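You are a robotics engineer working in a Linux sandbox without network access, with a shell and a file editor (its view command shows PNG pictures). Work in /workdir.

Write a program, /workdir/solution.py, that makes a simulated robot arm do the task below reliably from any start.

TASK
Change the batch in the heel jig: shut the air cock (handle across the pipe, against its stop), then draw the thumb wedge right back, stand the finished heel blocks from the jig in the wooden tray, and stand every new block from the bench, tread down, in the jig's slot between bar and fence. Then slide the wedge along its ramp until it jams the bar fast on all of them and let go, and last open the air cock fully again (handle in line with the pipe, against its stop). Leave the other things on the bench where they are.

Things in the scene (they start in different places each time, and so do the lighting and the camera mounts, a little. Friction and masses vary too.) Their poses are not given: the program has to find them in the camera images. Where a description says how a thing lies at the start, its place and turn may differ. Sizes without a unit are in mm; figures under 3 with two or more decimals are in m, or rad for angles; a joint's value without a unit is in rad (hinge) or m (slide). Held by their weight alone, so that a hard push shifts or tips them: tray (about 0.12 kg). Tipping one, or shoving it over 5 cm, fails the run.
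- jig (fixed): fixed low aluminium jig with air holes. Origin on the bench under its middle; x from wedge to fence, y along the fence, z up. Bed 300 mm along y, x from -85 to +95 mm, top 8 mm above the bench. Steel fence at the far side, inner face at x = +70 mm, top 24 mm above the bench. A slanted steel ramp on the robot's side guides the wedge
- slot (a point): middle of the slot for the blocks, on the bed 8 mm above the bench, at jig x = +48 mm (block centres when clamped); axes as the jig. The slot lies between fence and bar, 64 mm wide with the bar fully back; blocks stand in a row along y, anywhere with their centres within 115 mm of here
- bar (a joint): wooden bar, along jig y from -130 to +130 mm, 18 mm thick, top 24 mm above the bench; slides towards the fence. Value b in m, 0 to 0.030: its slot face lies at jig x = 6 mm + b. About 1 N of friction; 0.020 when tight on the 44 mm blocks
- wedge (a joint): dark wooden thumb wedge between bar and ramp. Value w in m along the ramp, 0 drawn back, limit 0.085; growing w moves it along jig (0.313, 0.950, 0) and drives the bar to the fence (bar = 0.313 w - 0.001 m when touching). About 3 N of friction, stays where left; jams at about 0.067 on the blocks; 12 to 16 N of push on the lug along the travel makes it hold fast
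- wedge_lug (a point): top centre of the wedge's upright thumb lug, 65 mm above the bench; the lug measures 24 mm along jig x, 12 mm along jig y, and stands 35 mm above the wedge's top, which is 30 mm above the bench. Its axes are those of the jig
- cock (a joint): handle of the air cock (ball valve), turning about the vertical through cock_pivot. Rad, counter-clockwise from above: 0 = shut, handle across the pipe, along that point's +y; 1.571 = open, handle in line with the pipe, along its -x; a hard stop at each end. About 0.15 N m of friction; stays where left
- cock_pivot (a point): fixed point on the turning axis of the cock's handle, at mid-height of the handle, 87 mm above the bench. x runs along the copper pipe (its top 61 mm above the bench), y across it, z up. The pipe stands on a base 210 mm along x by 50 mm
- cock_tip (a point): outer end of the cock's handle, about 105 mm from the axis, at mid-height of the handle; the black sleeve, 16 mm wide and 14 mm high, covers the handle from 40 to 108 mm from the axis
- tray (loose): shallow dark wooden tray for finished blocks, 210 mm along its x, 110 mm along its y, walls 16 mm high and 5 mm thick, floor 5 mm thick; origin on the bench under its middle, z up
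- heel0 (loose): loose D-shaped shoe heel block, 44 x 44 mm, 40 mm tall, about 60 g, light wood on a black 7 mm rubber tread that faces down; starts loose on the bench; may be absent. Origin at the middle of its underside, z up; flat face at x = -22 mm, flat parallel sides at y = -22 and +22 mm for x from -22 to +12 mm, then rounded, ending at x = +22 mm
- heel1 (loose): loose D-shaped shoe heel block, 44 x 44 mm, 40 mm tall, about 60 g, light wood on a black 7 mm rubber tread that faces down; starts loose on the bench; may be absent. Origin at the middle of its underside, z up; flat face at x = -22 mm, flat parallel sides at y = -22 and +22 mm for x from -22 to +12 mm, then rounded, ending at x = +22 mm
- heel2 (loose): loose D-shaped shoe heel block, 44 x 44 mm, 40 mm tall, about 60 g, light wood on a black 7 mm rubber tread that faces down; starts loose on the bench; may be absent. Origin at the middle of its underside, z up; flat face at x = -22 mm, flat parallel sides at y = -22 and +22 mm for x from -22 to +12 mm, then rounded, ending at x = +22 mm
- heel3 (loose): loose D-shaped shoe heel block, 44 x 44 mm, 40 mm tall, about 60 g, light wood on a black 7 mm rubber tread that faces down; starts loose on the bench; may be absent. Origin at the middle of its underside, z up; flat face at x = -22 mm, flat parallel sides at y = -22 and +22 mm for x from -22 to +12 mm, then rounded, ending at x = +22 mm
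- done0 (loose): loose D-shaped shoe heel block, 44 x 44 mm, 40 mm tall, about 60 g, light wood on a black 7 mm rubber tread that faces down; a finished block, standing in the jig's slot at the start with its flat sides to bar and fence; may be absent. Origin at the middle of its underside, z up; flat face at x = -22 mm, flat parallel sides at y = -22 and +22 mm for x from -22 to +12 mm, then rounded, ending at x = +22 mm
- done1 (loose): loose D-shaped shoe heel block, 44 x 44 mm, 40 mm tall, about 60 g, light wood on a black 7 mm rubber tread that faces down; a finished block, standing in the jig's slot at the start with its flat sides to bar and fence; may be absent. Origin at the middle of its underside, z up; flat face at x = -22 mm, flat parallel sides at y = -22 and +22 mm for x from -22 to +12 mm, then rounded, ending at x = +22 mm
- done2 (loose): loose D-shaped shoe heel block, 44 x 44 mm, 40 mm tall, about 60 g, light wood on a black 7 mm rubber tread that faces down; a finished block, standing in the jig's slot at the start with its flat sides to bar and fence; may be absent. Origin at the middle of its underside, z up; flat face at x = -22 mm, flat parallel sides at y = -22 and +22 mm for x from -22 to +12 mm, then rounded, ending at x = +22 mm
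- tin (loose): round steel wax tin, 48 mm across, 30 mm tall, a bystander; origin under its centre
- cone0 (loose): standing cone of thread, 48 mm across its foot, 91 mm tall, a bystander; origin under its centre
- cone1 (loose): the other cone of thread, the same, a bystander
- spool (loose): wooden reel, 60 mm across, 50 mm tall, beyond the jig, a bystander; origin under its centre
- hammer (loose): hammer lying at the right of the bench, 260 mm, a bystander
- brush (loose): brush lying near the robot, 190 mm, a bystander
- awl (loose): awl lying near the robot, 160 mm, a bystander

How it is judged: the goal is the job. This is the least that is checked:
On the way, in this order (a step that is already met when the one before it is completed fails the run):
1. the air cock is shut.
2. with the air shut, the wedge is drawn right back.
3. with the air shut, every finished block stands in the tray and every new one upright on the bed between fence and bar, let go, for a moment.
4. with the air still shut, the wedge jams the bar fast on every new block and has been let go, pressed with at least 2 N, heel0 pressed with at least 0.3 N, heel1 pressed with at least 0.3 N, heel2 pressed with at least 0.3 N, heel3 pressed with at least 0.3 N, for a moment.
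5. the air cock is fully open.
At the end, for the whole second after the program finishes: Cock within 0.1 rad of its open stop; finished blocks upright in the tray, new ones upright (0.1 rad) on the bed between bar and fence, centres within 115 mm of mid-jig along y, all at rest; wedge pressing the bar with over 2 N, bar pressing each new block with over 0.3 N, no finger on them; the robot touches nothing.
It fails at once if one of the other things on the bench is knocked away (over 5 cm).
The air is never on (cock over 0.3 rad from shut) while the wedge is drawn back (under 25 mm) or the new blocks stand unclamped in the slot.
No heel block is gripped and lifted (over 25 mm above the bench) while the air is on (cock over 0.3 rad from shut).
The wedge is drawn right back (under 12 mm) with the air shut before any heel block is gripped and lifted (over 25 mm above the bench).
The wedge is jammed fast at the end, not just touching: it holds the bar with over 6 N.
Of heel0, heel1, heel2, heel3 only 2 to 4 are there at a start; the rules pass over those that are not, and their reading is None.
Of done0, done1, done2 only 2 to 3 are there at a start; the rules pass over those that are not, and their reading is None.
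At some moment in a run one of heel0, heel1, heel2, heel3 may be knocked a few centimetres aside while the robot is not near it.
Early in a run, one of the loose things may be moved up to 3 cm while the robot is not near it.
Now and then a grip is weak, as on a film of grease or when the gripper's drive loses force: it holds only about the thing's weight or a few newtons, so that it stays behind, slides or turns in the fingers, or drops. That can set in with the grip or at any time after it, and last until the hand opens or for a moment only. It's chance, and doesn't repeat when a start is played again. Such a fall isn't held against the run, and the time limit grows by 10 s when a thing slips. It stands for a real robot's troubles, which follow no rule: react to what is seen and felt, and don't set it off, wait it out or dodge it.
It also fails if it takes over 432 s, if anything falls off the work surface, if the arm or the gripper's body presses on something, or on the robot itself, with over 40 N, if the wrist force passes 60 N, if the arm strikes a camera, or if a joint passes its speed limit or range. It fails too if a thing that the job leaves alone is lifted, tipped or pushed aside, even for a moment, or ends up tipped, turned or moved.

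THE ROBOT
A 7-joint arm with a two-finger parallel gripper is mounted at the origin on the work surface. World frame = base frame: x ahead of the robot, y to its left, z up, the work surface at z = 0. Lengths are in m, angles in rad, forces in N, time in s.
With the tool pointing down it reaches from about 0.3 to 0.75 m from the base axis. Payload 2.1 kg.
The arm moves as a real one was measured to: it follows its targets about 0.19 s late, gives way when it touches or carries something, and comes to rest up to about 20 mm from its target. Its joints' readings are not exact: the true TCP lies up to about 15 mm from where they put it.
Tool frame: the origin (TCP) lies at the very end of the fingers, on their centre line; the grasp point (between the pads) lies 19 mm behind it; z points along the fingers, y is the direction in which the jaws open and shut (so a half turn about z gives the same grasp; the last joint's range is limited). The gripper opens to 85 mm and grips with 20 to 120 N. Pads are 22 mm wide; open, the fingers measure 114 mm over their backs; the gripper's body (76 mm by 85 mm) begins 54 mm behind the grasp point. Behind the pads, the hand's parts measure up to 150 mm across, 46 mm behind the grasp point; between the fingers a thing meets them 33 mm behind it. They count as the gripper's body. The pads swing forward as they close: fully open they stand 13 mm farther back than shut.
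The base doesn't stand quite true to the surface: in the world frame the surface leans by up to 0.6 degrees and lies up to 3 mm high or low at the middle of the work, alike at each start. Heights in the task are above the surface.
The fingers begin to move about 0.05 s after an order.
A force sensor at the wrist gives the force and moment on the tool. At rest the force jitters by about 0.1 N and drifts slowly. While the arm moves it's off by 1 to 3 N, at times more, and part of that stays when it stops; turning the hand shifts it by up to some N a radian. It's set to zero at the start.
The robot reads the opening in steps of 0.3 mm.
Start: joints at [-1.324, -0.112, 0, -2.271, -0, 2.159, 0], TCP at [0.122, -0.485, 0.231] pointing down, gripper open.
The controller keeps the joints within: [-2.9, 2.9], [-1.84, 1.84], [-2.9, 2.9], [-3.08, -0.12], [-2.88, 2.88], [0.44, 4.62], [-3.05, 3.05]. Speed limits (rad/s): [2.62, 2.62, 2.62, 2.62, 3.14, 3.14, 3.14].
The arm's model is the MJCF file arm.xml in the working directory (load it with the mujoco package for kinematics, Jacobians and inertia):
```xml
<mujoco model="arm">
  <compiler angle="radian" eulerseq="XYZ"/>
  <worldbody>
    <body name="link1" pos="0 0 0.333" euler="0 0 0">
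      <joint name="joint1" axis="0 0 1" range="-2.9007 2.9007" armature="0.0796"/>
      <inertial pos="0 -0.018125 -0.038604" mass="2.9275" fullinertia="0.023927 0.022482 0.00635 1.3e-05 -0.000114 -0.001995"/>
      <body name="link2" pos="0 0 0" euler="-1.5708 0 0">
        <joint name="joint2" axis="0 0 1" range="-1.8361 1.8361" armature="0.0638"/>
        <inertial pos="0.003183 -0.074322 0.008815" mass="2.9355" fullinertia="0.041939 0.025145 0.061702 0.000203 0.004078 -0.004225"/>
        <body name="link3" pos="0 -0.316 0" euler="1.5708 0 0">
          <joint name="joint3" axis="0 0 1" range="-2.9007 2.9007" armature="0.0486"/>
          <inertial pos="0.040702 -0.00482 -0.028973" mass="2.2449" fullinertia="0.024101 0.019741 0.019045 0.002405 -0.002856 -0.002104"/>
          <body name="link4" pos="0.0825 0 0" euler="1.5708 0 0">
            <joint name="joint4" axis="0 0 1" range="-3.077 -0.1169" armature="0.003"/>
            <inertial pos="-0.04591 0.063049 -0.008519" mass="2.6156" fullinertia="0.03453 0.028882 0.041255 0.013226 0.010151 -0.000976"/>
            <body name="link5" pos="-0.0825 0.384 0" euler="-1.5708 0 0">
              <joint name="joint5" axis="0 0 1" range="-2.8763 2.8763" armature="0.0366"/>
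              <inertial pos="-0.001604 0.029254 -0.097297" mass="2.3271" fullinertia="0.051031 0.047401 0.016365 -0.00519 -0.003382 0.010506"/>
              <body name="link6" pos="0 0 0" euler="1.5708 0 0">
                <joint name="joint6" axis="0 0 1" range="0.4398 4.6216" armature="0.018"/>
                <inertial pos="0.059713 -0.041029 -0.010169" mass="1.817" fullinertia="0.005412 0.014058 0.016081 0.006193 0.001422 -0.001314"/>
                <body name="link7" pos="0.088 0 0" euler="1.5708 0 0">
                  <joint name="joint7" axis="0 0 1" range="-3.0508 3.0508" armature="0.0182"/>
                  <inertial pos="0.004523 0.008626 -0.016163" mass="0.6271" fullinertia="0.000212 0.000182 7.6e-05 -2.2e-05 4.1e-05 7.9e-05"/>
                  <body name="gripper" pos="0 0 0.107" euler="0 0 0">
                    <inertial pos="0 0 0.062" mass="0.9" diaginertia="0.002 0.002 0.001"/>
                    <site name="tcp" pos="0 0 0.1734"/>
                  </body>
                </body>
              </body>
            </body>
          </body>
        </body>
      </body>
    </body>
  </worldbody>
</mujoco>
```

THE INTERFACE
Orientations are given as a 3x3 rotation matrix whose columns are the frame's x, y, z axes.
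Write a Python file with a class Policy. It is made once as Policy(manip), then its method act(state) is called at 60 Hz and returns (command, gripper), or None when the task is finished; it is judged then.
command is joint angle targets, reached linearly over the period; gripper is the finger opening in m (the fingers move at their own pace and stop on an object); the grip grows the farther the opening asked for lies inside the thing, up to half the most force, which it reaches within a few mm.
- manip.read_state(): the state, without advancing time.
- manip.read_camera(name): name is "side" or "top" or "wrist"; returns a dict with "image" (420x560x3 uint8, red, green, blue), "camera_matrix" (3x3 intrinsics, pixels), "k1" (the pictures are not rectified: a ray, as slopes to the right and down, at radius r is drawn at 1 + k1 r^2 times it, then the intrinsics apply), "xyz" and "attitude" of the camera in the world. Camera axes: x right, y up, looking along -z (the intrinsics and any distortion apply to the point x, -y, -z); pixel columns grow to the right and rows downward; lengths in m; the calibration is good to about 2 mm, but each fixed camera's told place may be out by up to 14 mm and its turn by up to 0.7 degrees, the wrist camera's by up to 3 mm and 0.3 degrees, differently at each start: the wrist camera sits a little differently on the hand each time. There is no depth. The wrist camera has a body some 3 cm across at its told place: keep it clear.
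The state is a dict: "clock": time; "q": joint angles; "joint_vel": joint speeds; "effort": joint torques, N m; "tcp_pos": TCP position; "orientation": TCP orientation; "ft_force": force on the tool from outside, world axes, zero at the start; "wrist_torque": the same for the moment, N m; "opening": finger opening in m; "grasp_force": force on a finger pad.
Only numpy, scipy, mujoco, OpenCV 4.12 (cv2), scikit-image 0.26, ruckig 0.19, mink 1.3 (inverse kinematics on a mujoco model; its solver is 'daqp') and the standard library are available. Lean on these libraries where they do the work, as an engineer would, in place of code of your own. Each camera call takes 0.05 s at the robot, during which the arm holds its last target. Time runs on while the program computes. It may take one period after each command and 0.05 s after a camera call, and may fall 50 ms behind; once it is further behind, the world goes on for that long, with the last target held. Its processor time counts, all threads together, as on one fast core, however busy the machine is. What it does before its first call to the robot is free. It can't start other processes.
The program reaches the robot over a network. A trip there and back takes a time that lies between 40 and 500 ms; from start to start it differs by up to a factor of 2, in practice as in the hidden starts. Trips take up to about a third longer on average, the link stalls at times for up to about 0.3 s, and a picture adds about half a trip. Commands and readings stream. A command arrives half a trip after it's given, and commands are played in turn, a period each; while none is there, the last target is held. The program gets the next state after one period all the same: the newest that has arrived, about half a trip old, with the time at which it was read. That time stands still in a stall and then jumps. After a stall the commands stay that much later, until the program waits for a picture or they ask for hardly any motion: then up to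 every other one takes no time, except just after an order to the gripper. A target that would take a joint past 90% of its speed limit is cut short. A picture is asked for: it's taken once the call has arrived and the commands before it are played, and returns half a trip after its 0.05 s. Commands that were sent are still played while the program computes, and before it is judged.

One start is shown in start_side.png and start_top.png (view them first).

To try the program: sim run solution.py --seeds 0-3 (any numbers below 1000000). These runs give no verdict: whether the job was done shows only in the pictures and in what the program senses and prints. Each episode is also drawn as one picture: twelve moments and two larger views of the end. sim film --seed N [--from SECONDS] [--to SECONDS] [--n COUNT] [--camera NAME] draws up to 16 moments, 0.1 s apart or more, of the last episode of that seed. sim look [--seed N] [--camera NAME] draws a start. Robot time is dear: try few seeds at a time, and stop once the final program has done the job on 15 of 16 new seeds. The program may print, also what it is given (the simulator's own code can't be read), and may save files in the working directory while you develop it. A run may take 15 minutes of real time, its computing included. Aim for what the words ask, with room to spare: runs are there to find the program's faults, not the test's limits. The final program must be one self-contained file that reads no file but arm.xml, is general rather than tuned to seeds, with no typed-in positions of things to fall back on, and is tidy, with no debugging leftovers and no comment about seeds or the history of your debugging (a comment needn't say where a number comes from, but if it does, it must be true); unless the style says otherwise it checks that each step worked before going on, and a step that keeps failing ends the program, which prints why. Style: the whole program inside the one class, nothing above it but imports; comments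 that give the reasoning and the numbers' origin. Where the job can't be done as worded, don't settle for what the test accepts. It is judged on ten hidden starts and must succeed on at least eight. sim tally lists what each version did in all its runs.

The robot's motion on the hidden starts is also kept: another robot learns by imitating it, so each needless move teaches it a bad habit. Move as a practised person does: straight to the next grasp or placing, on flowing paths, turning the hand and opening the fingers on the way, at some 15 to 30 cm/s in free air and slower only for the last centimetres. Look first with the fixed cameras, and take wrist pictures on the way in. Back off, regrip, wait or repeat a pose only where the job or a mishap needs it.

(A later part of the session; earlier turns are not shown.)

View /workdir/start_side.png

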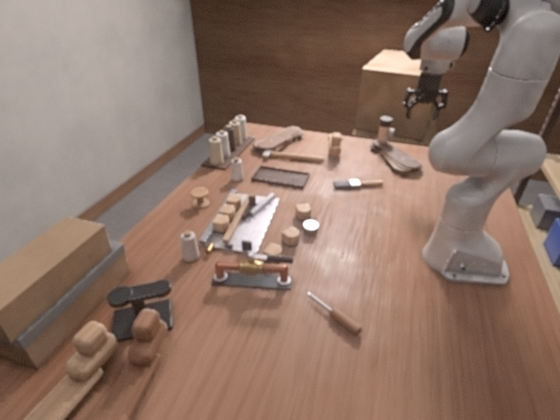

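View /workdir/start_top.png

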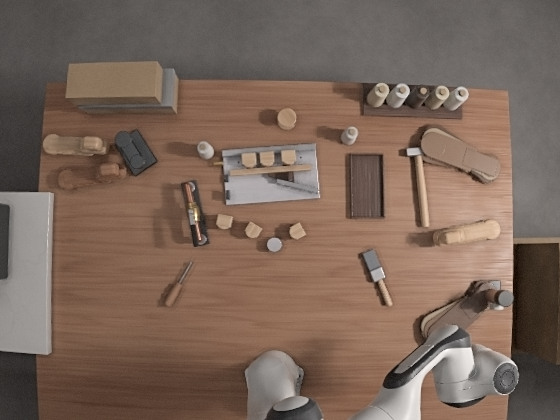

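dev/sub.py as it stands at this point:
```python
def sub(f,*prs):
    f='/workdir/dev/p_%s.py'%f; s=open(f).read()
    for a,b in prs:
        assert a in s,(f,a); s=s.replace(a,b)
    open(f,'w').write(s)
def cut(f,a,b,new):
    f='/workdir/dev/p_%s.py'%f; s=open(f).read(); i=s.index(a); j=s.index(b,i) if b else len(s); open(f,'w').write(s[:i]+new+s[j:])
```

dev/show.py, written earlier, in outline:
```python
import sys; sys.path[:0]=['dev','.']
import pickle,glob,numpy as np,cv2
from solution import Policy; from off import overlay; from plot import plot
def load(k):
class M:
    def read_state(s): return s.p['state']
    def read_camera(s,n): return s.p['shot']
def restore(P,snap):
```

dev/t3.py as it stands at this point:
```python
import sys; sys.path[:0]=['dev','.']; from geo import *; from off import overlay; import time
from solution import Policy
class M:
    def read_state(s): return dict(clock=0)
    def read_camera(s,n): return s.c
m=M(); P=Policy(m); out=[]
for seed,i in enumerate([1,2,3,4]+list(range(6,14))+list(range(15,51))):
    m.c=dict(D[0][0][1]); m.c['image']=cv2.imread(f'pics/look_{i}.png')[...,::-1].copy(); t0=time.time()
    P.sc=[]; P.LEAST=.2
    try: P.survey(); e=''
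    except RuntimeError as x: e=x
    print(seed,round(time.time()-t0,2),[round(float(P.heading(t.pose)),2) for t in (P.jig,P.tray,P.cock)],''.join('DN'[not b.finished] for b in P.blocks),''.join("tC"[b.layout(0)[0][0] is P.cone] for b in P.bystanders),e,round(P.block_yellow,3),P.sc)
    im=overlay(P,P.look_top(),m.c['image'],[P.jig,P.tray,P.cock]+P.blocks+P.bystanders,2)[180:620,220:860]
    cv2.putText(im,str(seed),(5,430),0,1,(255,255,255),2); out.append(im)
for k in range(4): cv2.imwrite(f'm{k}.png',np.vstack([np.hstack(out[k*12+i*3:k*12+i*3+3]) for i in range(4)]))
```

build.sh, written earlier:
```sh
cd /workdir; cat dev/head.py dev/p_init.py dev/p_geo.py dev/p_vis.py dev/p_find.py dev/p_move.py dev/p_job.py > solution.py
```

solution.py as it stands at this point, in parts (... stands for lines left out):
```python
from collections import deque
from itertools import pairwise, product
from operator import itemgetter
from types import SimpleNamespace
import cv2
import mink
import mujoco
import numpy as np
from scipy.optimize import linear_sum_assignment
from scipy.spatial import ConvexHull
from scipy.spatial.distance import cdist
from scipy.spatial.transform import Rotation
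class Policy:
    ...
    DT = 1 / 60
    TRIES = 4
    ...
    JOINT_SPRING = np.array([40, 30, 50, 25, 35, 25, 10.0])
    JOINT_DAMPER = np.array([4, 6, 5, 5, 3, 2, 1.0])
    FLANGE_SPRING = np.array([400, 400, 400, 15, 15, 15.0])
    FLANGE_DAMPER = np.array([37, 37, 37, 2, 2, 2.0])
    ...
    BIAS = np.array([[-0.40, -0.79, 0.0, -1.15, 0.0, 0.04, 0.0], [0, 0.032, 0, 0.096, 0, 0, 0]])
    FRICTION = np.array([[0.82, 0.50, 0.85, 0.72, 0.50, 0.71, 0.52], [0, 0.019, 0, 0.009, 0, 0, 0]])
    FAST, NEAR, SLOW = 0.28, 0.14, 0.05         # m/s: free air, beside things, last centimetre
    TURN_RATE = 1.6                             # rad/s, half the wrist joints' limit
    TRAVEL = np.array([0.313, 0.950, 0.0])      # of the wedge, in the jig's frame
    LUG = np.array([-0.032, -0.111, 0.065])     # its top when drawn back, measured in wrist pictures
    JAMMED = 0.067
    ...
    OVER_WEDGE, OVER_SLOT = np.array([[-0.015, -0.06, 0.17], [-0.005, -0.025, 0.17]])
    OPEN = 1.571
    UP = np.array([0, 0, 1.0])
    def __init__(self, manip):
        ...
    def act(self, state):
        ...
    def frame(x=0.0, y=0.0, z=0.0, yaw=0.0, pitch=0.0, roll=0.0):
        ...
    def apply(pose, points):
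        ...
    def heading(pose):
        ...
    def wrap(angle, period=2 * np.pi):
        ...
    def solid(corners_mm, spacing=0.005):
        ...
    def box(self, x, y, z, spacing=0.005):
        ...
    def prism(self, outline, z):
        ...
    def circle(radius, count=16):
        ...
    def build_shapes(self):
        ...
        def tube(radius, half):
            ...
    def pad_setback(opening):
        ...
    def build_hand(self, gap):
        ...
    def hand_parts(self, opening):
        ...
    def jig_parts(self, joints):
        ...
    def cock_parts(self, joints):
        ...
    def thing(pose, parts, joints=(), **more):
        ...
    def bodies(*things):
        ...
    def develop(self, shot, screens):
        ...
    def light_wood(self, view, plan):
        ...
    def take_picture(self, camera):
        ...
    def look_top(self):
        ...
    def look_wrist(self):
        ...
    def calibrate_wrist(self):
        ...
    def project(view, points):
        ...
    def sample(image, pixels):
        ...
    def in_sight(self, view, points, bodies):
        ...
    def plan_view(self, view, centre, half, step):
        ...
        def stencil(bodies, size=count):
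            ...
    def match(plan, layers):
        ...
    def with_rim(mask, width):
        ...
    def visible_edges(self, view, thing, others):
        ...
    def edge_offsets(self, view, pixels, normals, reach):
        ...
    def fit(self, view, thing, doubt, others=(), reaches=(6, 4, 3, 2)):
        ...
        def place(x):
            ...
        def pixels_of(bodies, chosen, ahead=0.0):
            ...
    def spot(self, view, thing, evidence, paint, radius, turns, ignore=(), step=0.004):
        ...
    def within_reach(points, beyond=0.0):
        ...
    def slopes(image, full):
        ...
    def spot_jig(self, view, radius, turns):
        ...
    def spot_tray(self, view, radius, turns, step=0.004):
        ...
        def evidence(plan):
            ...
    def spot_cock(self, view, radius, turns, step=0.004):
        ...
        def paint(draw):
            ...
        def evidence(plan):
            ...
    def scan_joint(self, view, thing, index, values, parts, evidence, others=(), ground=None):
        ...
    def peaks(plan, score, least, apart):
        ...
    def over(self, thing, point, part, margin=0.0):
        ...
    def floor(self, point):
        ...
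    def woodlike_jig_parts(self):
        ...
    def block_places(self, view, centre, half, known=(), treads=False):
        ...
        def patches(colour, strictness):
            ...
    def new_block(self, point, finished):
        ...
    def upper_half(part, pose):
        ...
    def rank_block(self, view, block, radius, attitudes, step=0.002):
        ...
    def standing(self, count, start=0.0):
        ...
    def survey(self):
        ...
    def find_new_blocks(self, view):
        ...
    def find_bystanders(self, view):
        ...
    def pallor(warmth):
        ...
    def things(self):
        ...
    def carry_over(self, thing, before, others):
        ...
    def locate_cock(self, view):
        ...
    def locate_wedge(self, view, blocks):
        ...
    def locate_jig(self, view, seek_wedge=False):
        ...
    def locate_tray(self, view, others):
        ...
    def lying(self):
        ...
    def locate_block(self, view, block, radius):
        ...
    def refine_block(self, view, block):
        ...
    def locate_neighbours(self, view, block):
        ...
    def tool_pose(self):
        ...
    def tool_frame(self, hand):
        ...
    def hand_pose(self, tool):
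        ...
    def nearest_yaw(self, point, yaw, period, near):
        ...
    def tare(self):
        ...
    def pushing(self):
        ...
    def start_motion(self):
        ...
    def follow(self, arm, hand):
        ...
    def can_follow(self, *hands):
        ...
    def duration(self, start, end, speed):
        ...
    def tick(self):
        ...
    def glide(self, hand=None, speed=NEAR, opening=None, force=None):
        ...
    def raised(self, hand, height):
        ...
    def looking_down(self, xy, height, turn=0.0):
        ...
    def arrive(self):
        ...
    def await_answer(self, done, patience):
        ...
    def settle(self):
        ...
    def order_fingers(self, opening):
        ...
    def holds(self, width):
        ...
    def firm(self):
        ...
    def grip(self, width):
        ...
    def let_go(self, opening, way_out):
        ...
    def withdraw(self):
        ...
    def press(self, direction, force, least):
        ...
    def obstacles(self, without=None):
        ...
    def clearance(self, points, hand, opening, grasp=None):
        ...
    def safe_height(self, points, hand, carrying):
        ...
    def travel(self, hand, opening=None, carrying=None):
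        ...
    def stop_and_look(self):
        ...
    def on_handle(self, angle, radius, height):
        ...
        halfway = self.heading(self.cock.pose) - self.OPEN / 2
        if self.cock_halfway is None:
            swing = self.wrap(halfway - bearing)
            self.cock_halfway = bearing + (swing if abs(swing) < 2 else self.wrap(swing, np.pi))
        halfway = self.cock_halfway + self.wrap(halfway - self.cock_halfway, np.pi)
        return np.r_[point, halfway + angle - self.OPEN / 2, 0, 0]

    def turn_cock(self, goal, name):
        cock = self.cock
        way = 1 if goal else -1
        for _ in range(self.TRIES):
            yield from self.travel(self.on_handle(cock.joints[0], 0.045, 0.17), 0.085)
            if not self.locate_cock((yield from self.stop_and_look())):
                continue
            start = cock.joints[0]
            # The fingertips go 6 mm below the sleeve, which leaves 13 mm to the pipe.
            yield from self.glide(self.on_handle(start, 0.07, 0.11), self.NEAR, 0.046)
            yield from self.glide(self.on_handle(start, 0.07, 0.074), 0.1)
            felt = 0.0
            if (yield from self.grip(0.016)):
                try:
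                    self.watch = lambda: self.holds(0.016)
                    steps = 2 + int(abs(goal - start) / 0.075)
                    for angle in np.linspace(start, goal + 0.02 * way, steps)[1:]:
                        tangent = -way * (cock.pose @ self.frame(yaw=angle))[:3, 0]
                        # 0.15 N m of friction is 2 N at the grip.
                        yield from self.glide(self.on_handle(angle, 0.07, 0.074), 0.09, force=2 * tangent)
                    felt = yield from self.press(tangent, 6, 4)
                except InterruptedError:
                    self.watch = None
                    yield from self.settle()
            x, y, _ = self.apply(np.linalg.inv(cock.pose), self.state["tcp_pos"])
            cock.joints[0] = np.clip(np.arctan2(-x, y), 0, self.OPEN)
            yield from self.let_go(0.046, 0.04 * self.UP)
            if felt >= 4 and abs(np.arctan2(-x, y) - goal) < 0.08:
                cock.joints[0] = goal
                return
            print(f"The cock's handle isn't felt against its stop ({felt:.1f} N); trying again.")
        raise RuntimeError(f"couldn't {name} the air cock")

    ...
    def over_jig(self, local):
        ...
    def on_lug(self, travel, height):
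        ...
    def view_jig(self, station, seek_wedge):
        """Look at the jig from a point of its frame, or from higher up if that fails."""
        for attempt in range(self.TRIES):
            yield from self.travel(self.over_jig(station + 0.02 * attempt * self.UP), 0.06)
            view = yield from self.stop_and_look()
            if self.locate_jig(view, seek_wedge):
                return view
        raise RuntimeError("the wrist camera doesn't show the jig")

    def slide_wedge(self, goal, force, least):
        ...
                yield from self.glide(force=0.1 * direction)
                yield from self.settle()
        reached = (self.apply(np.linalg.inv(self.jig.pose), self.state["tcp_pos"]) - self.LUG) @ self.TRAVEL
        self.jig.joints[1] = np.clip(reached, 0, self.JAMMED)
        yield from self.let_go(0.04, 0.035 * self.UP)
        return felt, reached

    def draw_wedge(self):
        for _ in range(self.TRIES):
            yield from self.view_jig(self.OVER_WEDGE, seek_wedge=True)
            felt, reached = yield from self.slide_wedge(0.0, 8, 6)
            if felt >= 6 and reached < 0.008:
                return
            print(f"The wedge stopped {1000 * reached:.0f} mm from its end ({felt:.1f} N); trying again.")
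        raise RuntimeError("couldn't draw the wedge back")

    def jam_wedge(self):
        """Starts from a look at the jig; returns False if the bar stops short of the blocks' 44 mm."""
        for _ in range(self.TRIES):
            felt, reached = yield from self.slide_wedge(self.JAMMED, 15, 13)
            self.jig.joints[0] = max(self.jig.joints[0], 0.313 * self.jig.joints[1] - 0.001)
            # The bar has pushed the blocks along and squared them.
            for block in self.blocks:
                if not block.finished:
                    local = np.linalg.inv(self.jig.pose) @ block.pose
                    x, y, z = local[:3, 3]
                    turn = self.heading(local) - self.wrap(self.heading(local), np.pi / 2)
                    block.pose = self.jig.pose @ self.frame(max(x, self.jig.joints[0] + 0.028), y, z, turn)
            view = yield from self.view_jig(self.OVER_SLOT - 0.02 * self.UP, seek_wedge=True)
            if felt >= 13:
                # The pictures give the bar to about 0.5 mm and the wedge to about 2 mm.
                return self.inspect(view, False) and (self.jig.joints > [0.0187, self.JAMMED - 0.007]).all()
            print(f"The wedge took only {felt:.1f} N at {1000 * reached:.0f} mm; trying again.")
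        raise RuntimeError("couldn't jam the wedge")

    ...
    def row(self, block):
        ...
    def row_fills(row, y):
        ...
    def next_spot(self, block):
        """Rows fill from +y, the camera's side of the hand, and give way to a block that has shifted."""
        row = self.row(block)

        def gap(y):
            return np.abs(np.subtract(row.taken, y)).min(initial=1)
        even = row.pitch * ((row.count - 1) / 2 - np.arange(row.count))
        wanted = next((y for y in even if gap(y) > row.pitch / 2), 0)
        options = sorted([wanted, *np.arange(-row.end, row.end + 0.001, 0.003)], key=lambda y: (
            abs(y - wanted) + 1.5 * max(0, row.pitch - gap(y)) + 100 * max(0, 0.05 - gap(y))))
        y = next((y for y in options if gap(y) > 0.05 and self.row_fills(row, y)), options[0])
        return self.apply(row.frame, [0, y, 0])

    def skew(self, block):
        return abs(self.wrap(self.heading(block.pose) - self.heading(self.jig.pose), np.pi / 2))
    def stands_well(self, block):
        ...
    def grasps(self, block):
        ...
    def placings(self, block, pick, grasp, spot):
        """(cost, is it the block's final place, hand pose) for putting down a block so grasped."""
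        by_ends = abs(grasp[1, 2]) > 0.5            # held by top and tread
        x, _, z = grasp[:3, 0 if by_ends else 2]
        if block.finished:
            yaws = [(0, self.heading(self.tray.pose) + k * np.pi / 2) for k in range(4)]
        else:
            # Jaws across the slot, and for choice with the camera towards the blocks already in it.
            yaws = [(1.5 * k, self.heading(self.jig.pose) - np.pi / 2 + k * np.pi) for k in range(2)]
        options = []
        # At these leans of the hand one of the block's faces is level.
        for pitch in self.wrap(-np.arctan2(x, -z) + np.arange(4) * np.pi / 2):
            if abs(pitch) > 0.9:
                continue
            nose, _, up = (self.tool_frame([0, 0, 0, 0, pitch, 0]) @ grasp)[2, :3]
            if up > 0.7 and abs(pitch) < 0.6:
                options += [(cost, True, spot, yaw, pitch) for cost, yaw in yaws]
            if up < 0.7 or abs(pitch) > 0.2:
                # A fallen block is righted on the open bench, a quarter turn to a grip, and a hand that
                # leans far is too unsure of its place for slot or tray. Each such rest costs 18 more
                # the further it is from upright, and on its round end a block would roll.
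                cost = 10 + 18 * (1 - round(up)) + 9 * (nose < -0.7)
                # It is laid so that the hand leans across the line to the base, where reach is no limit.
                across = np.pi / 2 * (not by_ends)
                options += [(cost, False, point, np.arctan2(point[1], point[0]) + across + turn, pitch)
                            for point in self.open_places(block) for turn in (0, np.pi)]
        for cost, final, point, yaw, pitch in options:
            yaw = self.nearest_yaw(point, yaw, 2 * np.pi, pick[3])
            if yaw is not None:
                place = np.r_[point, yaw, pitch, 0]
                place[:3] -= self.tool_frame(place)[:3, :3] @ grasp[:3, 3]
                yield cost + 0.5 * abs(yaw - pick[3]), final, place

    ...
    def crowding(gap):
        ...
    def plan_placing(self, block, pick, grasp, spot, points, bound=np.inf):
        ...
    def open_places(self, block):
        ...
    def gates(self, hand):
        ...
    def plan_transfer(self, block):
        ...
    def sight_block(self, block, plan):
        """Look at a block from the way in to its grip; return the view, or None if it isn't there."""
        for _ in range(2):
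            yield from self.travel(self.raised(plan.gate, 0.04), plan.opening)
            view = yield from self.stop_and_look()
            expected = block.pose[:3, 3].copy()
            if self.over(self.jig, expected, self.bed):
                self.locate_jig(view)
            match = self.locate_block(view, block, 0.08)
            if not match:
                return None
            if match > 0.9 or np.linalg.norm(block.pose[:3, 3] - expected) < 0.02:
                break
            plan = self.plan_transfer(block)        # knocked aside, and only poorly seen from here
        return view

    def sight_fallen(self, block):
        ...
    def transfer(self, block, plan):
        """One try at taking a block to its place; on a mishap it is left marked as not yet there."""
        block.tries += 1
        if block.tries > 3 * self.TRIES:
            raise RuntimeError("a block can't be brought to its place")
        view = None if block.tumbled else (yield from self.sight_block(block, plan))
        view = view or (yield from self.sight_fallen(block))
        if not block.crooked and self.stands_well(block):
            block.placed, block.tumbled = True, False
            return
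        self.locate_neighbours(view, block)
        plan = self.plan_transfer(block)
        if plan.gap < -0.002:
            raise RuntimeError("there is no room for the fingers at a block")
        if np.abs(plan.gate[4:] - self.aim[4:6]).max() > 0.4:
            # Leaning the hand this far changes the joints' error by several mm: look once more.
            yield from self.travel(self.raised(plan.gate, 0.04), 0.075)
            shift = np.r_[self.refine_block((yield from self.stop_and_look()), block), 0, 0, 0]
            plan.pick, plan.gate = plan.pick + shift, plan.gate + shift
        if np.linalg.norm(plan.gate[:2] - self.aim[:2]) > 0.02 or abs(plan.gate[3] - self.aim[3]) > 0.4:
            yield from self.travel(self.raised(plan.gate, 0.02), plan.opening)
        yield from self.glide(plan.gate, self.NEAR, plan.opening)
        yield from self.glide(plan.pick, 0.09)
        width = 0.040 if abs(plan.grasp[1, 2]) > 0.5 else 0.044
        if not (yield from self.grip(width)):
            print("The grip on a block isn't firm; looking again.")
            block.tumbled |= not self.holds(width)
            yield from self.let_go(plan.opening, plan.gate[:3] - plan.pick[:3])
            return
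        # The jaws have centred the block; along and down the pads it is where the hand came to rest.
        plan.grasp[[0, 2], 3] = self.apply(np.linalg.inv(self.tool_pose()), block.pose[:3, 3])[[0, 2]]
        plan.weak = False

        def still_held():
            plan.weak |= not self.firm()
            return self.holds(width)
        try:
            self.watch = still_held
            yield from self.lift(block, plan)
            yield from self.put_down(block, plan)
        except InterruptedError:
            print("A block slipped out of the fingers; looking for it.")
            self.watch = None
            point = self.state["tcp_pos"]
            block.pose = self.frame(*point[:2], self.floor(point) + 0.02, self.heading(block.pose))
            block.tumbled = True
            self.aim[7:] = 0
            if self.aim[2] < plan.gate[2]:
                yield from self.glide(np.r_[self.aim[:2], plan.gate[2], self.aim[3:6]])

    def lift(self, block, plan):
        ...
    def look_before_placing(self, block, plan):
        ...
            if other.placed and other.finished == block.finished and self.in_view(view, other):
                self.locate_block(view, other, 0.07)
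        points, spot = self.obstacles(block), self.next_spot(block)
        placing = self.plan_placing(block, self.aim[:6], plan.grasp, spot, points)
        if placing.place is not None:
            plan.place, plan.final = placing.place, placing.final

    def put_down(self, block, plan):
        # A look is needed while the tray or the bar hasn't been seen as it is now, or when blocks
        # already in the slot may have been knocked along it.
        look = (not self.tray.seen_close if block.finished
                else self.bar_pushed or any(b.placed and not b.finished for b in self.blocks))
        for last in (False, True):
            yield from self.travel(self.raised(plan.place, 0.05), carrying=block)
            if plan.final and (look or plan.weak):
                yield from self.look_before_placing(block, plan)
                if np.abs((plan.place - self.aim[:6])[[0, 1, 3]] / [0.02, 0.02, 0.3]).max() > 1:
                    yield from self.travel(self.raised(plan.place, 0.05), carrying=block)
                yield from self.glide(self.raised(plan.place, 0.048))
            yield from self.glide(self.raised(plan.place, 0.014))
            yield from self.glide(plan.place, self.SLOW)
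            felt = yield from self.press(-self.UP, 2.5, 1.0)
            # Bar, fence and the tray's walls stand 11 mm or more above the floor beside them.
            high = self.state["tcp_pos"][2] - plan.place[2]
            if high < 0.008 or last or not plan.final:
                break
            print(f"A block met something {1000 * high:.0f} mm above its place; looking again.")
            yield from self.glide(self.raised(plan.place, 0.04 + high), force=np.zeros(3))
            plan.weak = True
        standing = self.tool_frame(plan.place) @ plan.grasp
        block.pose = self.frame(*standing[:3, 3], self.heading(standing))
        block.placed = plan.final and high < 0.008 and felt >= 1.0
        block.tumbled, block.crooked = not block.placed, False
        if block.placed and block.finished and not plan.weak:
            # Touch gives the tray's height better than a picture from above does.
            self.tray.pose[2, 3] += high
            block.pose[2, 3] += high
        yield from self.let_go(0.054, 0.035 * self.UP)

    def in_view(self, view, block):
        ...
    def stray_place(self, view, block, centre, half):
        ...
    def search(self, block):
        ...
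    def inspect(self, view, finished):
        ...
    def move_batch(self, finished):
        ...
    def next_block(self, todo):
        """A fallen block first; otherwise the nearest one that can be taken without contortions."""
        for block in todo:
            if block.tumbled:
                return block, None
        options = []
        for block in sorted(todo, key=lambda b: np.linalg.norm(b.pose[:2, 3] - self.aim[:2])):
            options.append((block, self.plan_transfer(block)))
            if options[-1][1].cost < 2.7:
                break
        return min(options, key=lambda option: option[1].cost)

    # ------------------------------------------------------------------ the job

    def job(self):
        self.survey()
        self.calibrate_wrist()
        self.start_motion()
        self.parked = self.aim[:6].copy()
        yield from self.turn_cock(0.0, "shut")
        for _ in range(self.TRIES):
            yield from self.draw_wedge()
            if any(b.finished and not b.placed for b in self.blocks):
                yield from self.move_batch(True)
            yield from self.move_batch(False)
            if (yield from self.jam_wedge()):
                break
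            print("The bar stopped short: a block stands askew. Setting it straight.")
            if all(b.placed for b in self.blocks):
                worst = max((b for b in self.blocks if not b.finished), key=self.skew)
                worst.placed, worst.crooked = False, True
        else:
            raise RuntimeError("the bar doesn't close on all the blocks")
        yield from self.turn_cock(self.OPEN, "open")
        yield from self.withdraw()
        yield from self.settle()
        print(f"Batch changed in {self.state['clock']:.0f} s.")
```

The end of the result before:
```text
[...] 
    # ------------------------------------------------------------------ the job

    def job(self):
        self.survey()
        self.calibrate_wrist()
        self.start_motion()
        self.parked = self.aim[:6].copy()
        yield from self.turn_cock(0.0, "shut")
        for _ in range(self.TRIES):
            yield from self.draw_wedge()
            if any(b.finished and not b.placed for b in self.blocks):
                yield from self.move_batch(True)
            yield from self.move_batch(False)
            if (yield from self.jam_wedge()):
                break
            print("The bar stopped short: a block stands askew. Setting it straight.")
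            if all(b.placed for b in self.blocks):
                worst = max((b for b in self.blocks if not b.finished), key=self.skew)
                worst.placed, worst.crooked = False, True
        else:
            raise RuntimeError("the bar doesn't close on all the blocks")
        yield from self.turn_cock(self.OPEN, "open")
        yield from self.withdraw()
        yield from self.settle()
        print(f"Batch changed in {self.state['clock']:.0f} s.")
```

```bash
cd /workdir && cat > /tmp/e.py <<'E'
import sys; sys.path.insert(0,'dev')
from sub import *
sub('job',
('''        """Rows fill from +y, the camera's side of the hand, and give way to a block that has shifted."""
''','''        """Rows fill from +y, the camera's side of the hand, and give way to a block that has shifted.

        Returns None if the others stand so that the batch no longer fits.
        """
'''),
("""        options = sorted([wanted, *np.arange(-row.end, row.end + 0.001, 0.003)], key=lambda y: (
            abs(y - wanted) + 1.5 * max(0, row.pitch - gap(y)) + 100 * max(0, 0.05 - gap(y))))
        y = next((y for y in options if gap(y) > 0.05 and self.row_fills(row, y)), options[0])
        return self.apply(row.frame, [0, y, 0])
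""","""        options = sorted([wanted, *np.arange(-row.end, row.end + 0.001, 0.003)],
                         key=lambda y: abs(y - wanted) + 1.5 * max(0, row.pitch - gap(y)))
        for y in options:
            if gap(y) > 0.05 and self.row_fills(row, y):
                return self.apply(row.frame, [0, y, 0])
        return None
"""),
("""            if up > 0.7 and abs(pitch) < 0.6:
""","""            ready = up > 0.7 and spot is not None
            if ready and abs(pitch) < 0.6:
"""),
("""            if up < 0.7 or abs(pitch) > 0.2:
                # A fallen block is righted on the open bench, a quarter turn to a grip, and a hand that
                # leans far is too unsure of its place for slot or tray. Each such rest costs 18 more
                # the further it is from upright, and on its round end a block would roll.
""","""            if not ready or abs(pitch) > 0.2:
                # A fallen block is righted on the open bench, a quarter turn to a grip, and a hand that
                # leans far is too unsure of its place for slot or tray. Such a rest costs the more the
                # further it is from upright, and on its round end a block would roll.
"""),
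("""                view = yield from self.stop_and_look()
            else:
                view = yield from self.view_jig(self.OVER_SLOT""","""                view = yield from self.stop_and_look()
                self.locate_tray(view, self.blocks)
            else:
                view = yield from self.view_jig(self.OVER_SLOT"""),
("""        for block in todo:
            if block.tumbled:
                return block, None
        options = []
        for block in sorted(todo, key""","""        free = [b for b in todo if self.next_spot(b) is not None]
        if not free:
            # A knock has spoilt the row's spacing, so one of those in it has to move up first.
            free = [b for b in self.blocks if b.finished == todo[0].finished and self.next_spot(b) is not None]
            if not free:
                raise RuntimeError("there is no room left in the row of blocks")
        for block in free:
            if block.tumbled:
                return block, None
        options = []
        for block in sorted(free, key"""),
("""        block.tries += 1
""","""        block.placed, block.tries = False, block.tries + 1
"""),
("""    def turn_cock(self, goal, name):
""","""    def turn_cock(self, goal, name):
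        \"\"\"Grip the sleeve, lead it round its arc, and check that it is felt against the stop.\"\"\"
"""),
("""    def draw_wedge(self):
""","""    def draw_wedge(self):
        \"\"\"It is right back when it stands at 0 and resists twice its 3 N of friction.\"\"\"
"""),
("""            felt, reached = yield from self.slide_wedge(self.JAMMED, 15, 13)
""","""            felt, reached = yield from self.slide_wedge(self.JAMMED, 15, 13)    # 12 to 16 N hold it fast
"""),
("""    def put_down(self, block, plan):
""","""    def put_down(self, block, plan):
        \"\"\"Carry the block over, and let go once the wrist feels it standing at the right height.\"\"\"
"""),
("""        for block in free:
            if block.tumbled:""","""        for block in free:
            if block.tumbled:"""),
("""            free = [b for b in self.blocks if b.finished == todo[0].finished and self.next_spot(b) is not None]
            if not free:
                raise RuntimeError("there is no room left in the row of blocks")
""","""            batch = [b for b in self.blocks if b.finished == todo[0].finished]
            free = [b for b in batch if self.next_spot(b) is not None]
        if not free:
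            raise RuntimeError("there is no room left in the row of blocks")
"""),
("""    def job(self):
""","""    def job(self):
        \"\"\"The air stays shut from before the wedge is drawn until the new blocks are seen clamped.\"\"\"
"""))
E
python /tmp/e.py && sh dev/build.sh; awk 'length>110{print FNR": "$0}' solution.py; python - <<'E'
import sys; sys.path[:0]=['dev','.']
from show import *
P=Policy(M()); log,pics,ev,by=load('263971'); p=pics[-3]; v=setup(P,p,'after',by)
P.aim=np.r_[P.hand_pose(P.tool_pose()),.085,0,0,0]; P.arm.update(np.array(p['state']['q'])); P.jig.joints[:]=0
N=[b for b in P.blocks if not b.finished]
for ys in ([85,28,-28],[85,28,-60],[85,28,-80],[50,5,-40],[104,0,-55]):
    for b,y in zip(N,ys): b.pose=P.jig.pose@P.frame(.038,y/1e3,.028,np.pi/2); b.placed=True; b.tumbled=False
    N[3].pose=P.frame(.42,.1,.02); N[3].placed=N[3].tumbled=False
    s=P.next_spot(N[3]); pl=P.plan_transfer(N[3]); b,pl2=P.next_block([N[3]]); J=np.linalg.inv(P.jig.pose)
    print(ys,None if s is None else P.apply(J,s).round(3),pl.final,'->',[k is b for k in N].index(True),bool(P.stands_well(b)),pl2.final,P.apply(J,pl2.place[:3]).round(3),round(pl2.gap,4))
E
sed -i 's/fit(\[v\]/fit(v/; s/fit(\[view\]/fit(view/' dev/t3.py; python dev/t3.py 2>&1 | tail -50
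```

```text
[85, 28, -28] [ 0.038 -0.086  0.028] True -> 3 False True [ 0.038 -0.086  0.028] 0.0128
[85, 28, -60] None False -> 2 False True [ 0.038 -0.029  0.028] 0.0066
[85, 28, -80] [ 0.038 -0.026  0.028] True -> 3 False True [ 0.038 -0.026  0.028] 0.0128
[50, 5, -40] [0.038 0.103 0.028] True -> 3 False True [0.038 0.103 0.028] 0.0118
[104, 0, -55] [0.038 0.052 0.028] True -> 3 False True [0.038 0.052 0.028] 0.0109
0 0.57 [-0.18, -0.34, 0.14] DDNNN tCCttCt  0.057 []
1 0.5 [0.17, 0.02, -0.11] DDDNN tCCtCt  0.125 []
2 0.52 [-0.18, -0.2, -0.35] DDNNN tCCttC  0.064 []
3 0.57 [0.01, 0.03, -0.07] DDDNNN tCCCtt  0.08 []
4 0.63 [-0.18, 0.04, -0.22] DDNNNN tCCttt  0.075 []
5 0.54 [-0.09, -0.12, -0.4] DDDNN tCCtCtt  0.085 []
6 0.46 [-0.07, 0.17, -0.23] DDDNNN tCtCtCt  0.032 []
7 0.57 [-0.13, -0.23, -0.01] DDDNNNN tCCttC  0.085 []
8 0.55 [0.07, -0.14, 0.15] DDDNN tCCttt  0.06 []
9 0.59 [0.1, -0.21, 0.22] DDDNNN tCCttt  0.04 []
10 0.62 [-0.17, -0.12, 0.27] DDNNNN tCCttt  0.077 []
11 0.49 [-0.18, -0.01, -0.53] DDNN tCCttC  0.046 []
12 0.6 [-0.14, -0.0, -0.05] DDDNNN tCCttC  0.073 []
13 0.61 [-0.08, 0.0, 0.07] DDNNN tCCCtt  0.088 []
14 0.61 [0.09, -0.19, -0.03] DDNNNN tCCCCt  0.071 []
15 0.57 [-0.18, 0.14, 0.04] DDDNNNN tCCttt  0.081 []
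16 0.6 [-0.04, 0.11, 0.43] DDNNNN tCCtCtt  0.097 []
17 0.6 [-0.08, 0.02, -0.09] DDNNNN tCCtCC  0.068 []
18 0.57 [-0.2, 0.09, -0.13] DDNNNN tCCCtt  0.091 []
19 0.49 [-0.18, -0.02, -0.14] DDDNN tCCttC  0.057 []
20 0.54 [-0.01, -0.12, 0.21] DDNNN tCCttC  0.111 []
21 0.63 [-0.13, 0.1, -0.21] DDNNNN tCCtttC  0.05 []
22 0.59 [0.05, -0.21, -0.03] DDDNNN tCttC  0.109 []
23 0.6 [-0.19, -0.11, -0.03] DDDNNNN tCCttC  0.102 []
24 0.49 [-0.04, -0.09, -0.32] DDDNN tCCtC  0.082 []
25 0.63 [-0.02, 0.22, 0.39] DDDNNNN tCCttC  0.042 []
26 0.57 [0.02, -0.11, -0.2] DDDNNN tCCttt  0.052 []
27 0.57 [-0.1, -0.2, -0.3] DDDNNN tCCttt  0.111 []
28 0.56 [0.13, -0.22, 0.1] DDDNNN tCCttC  0.086 []
29 0.59 [-0.08, -0.02, -0.03] DDDNNNN tCCtttt  0.035 []
30 0.55 [0.05, 0.09, -0.12] DDNNN tCCttCC  0.087 []
31 0.47 [-0.04, 0.21, 0.0] DDNN tCCCtt  0.124 []
32 0.59 [-0.06, 0.04, 0.02] DDDNNNN tCCttC  0.098 []
33 0.62 [-0.12, -0.27, 0.16] DDNNNN tCttCCt  0.083 []
34 0.5 [0.02, 0.07, 0.33] DDDNN tCCttt  0.087 []
35 0.5 [0.16, -0.16, 0.2] DDDNN tCCtCCC  0.075 []
36 0.52 [-0.07, -0.1, 0.19] DDNNNN tCCttC  0.085 []
37 0.5 [0.08, 0.1, -0.19] DDNNN tCCttttt  0.063 []
38 0.62 [0.02, -0.24, -0.15] DDNNNN tCCttCt  0.084 []
39 0.55 [-0.07, 0.09, -0.38] DDDNN tCCtttt  0.078 []
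40 0.65 [-0.16, -0.19, -0.14] DDNNNN tCttCCt  0.114 []
41 0.55 [0.1, 0.17, 0.01] DDNN tCCttt  0.111 []
42 0.55 [-0.2, 0.12, -0.1] DDDNN tCCttC  0.101 []
43 0.52 [0.09, 0.19, -0.38] DDNN tCCttC  0.082 []
44 0.59 [0.2, -0.03, 0.12] DDDNNN tCCttC  0.062 []
45 0.56 [0.1, 0.16, 0.16] DDNN tCCtttt  0.132 []
46 0.61 [0.03, 0.04, 0.03] DDNNNN tCCttCt  0.072 []
47 0.53 [-0.13, 0.18, 0.14] DDDNN tCttCt  0.101 []
```

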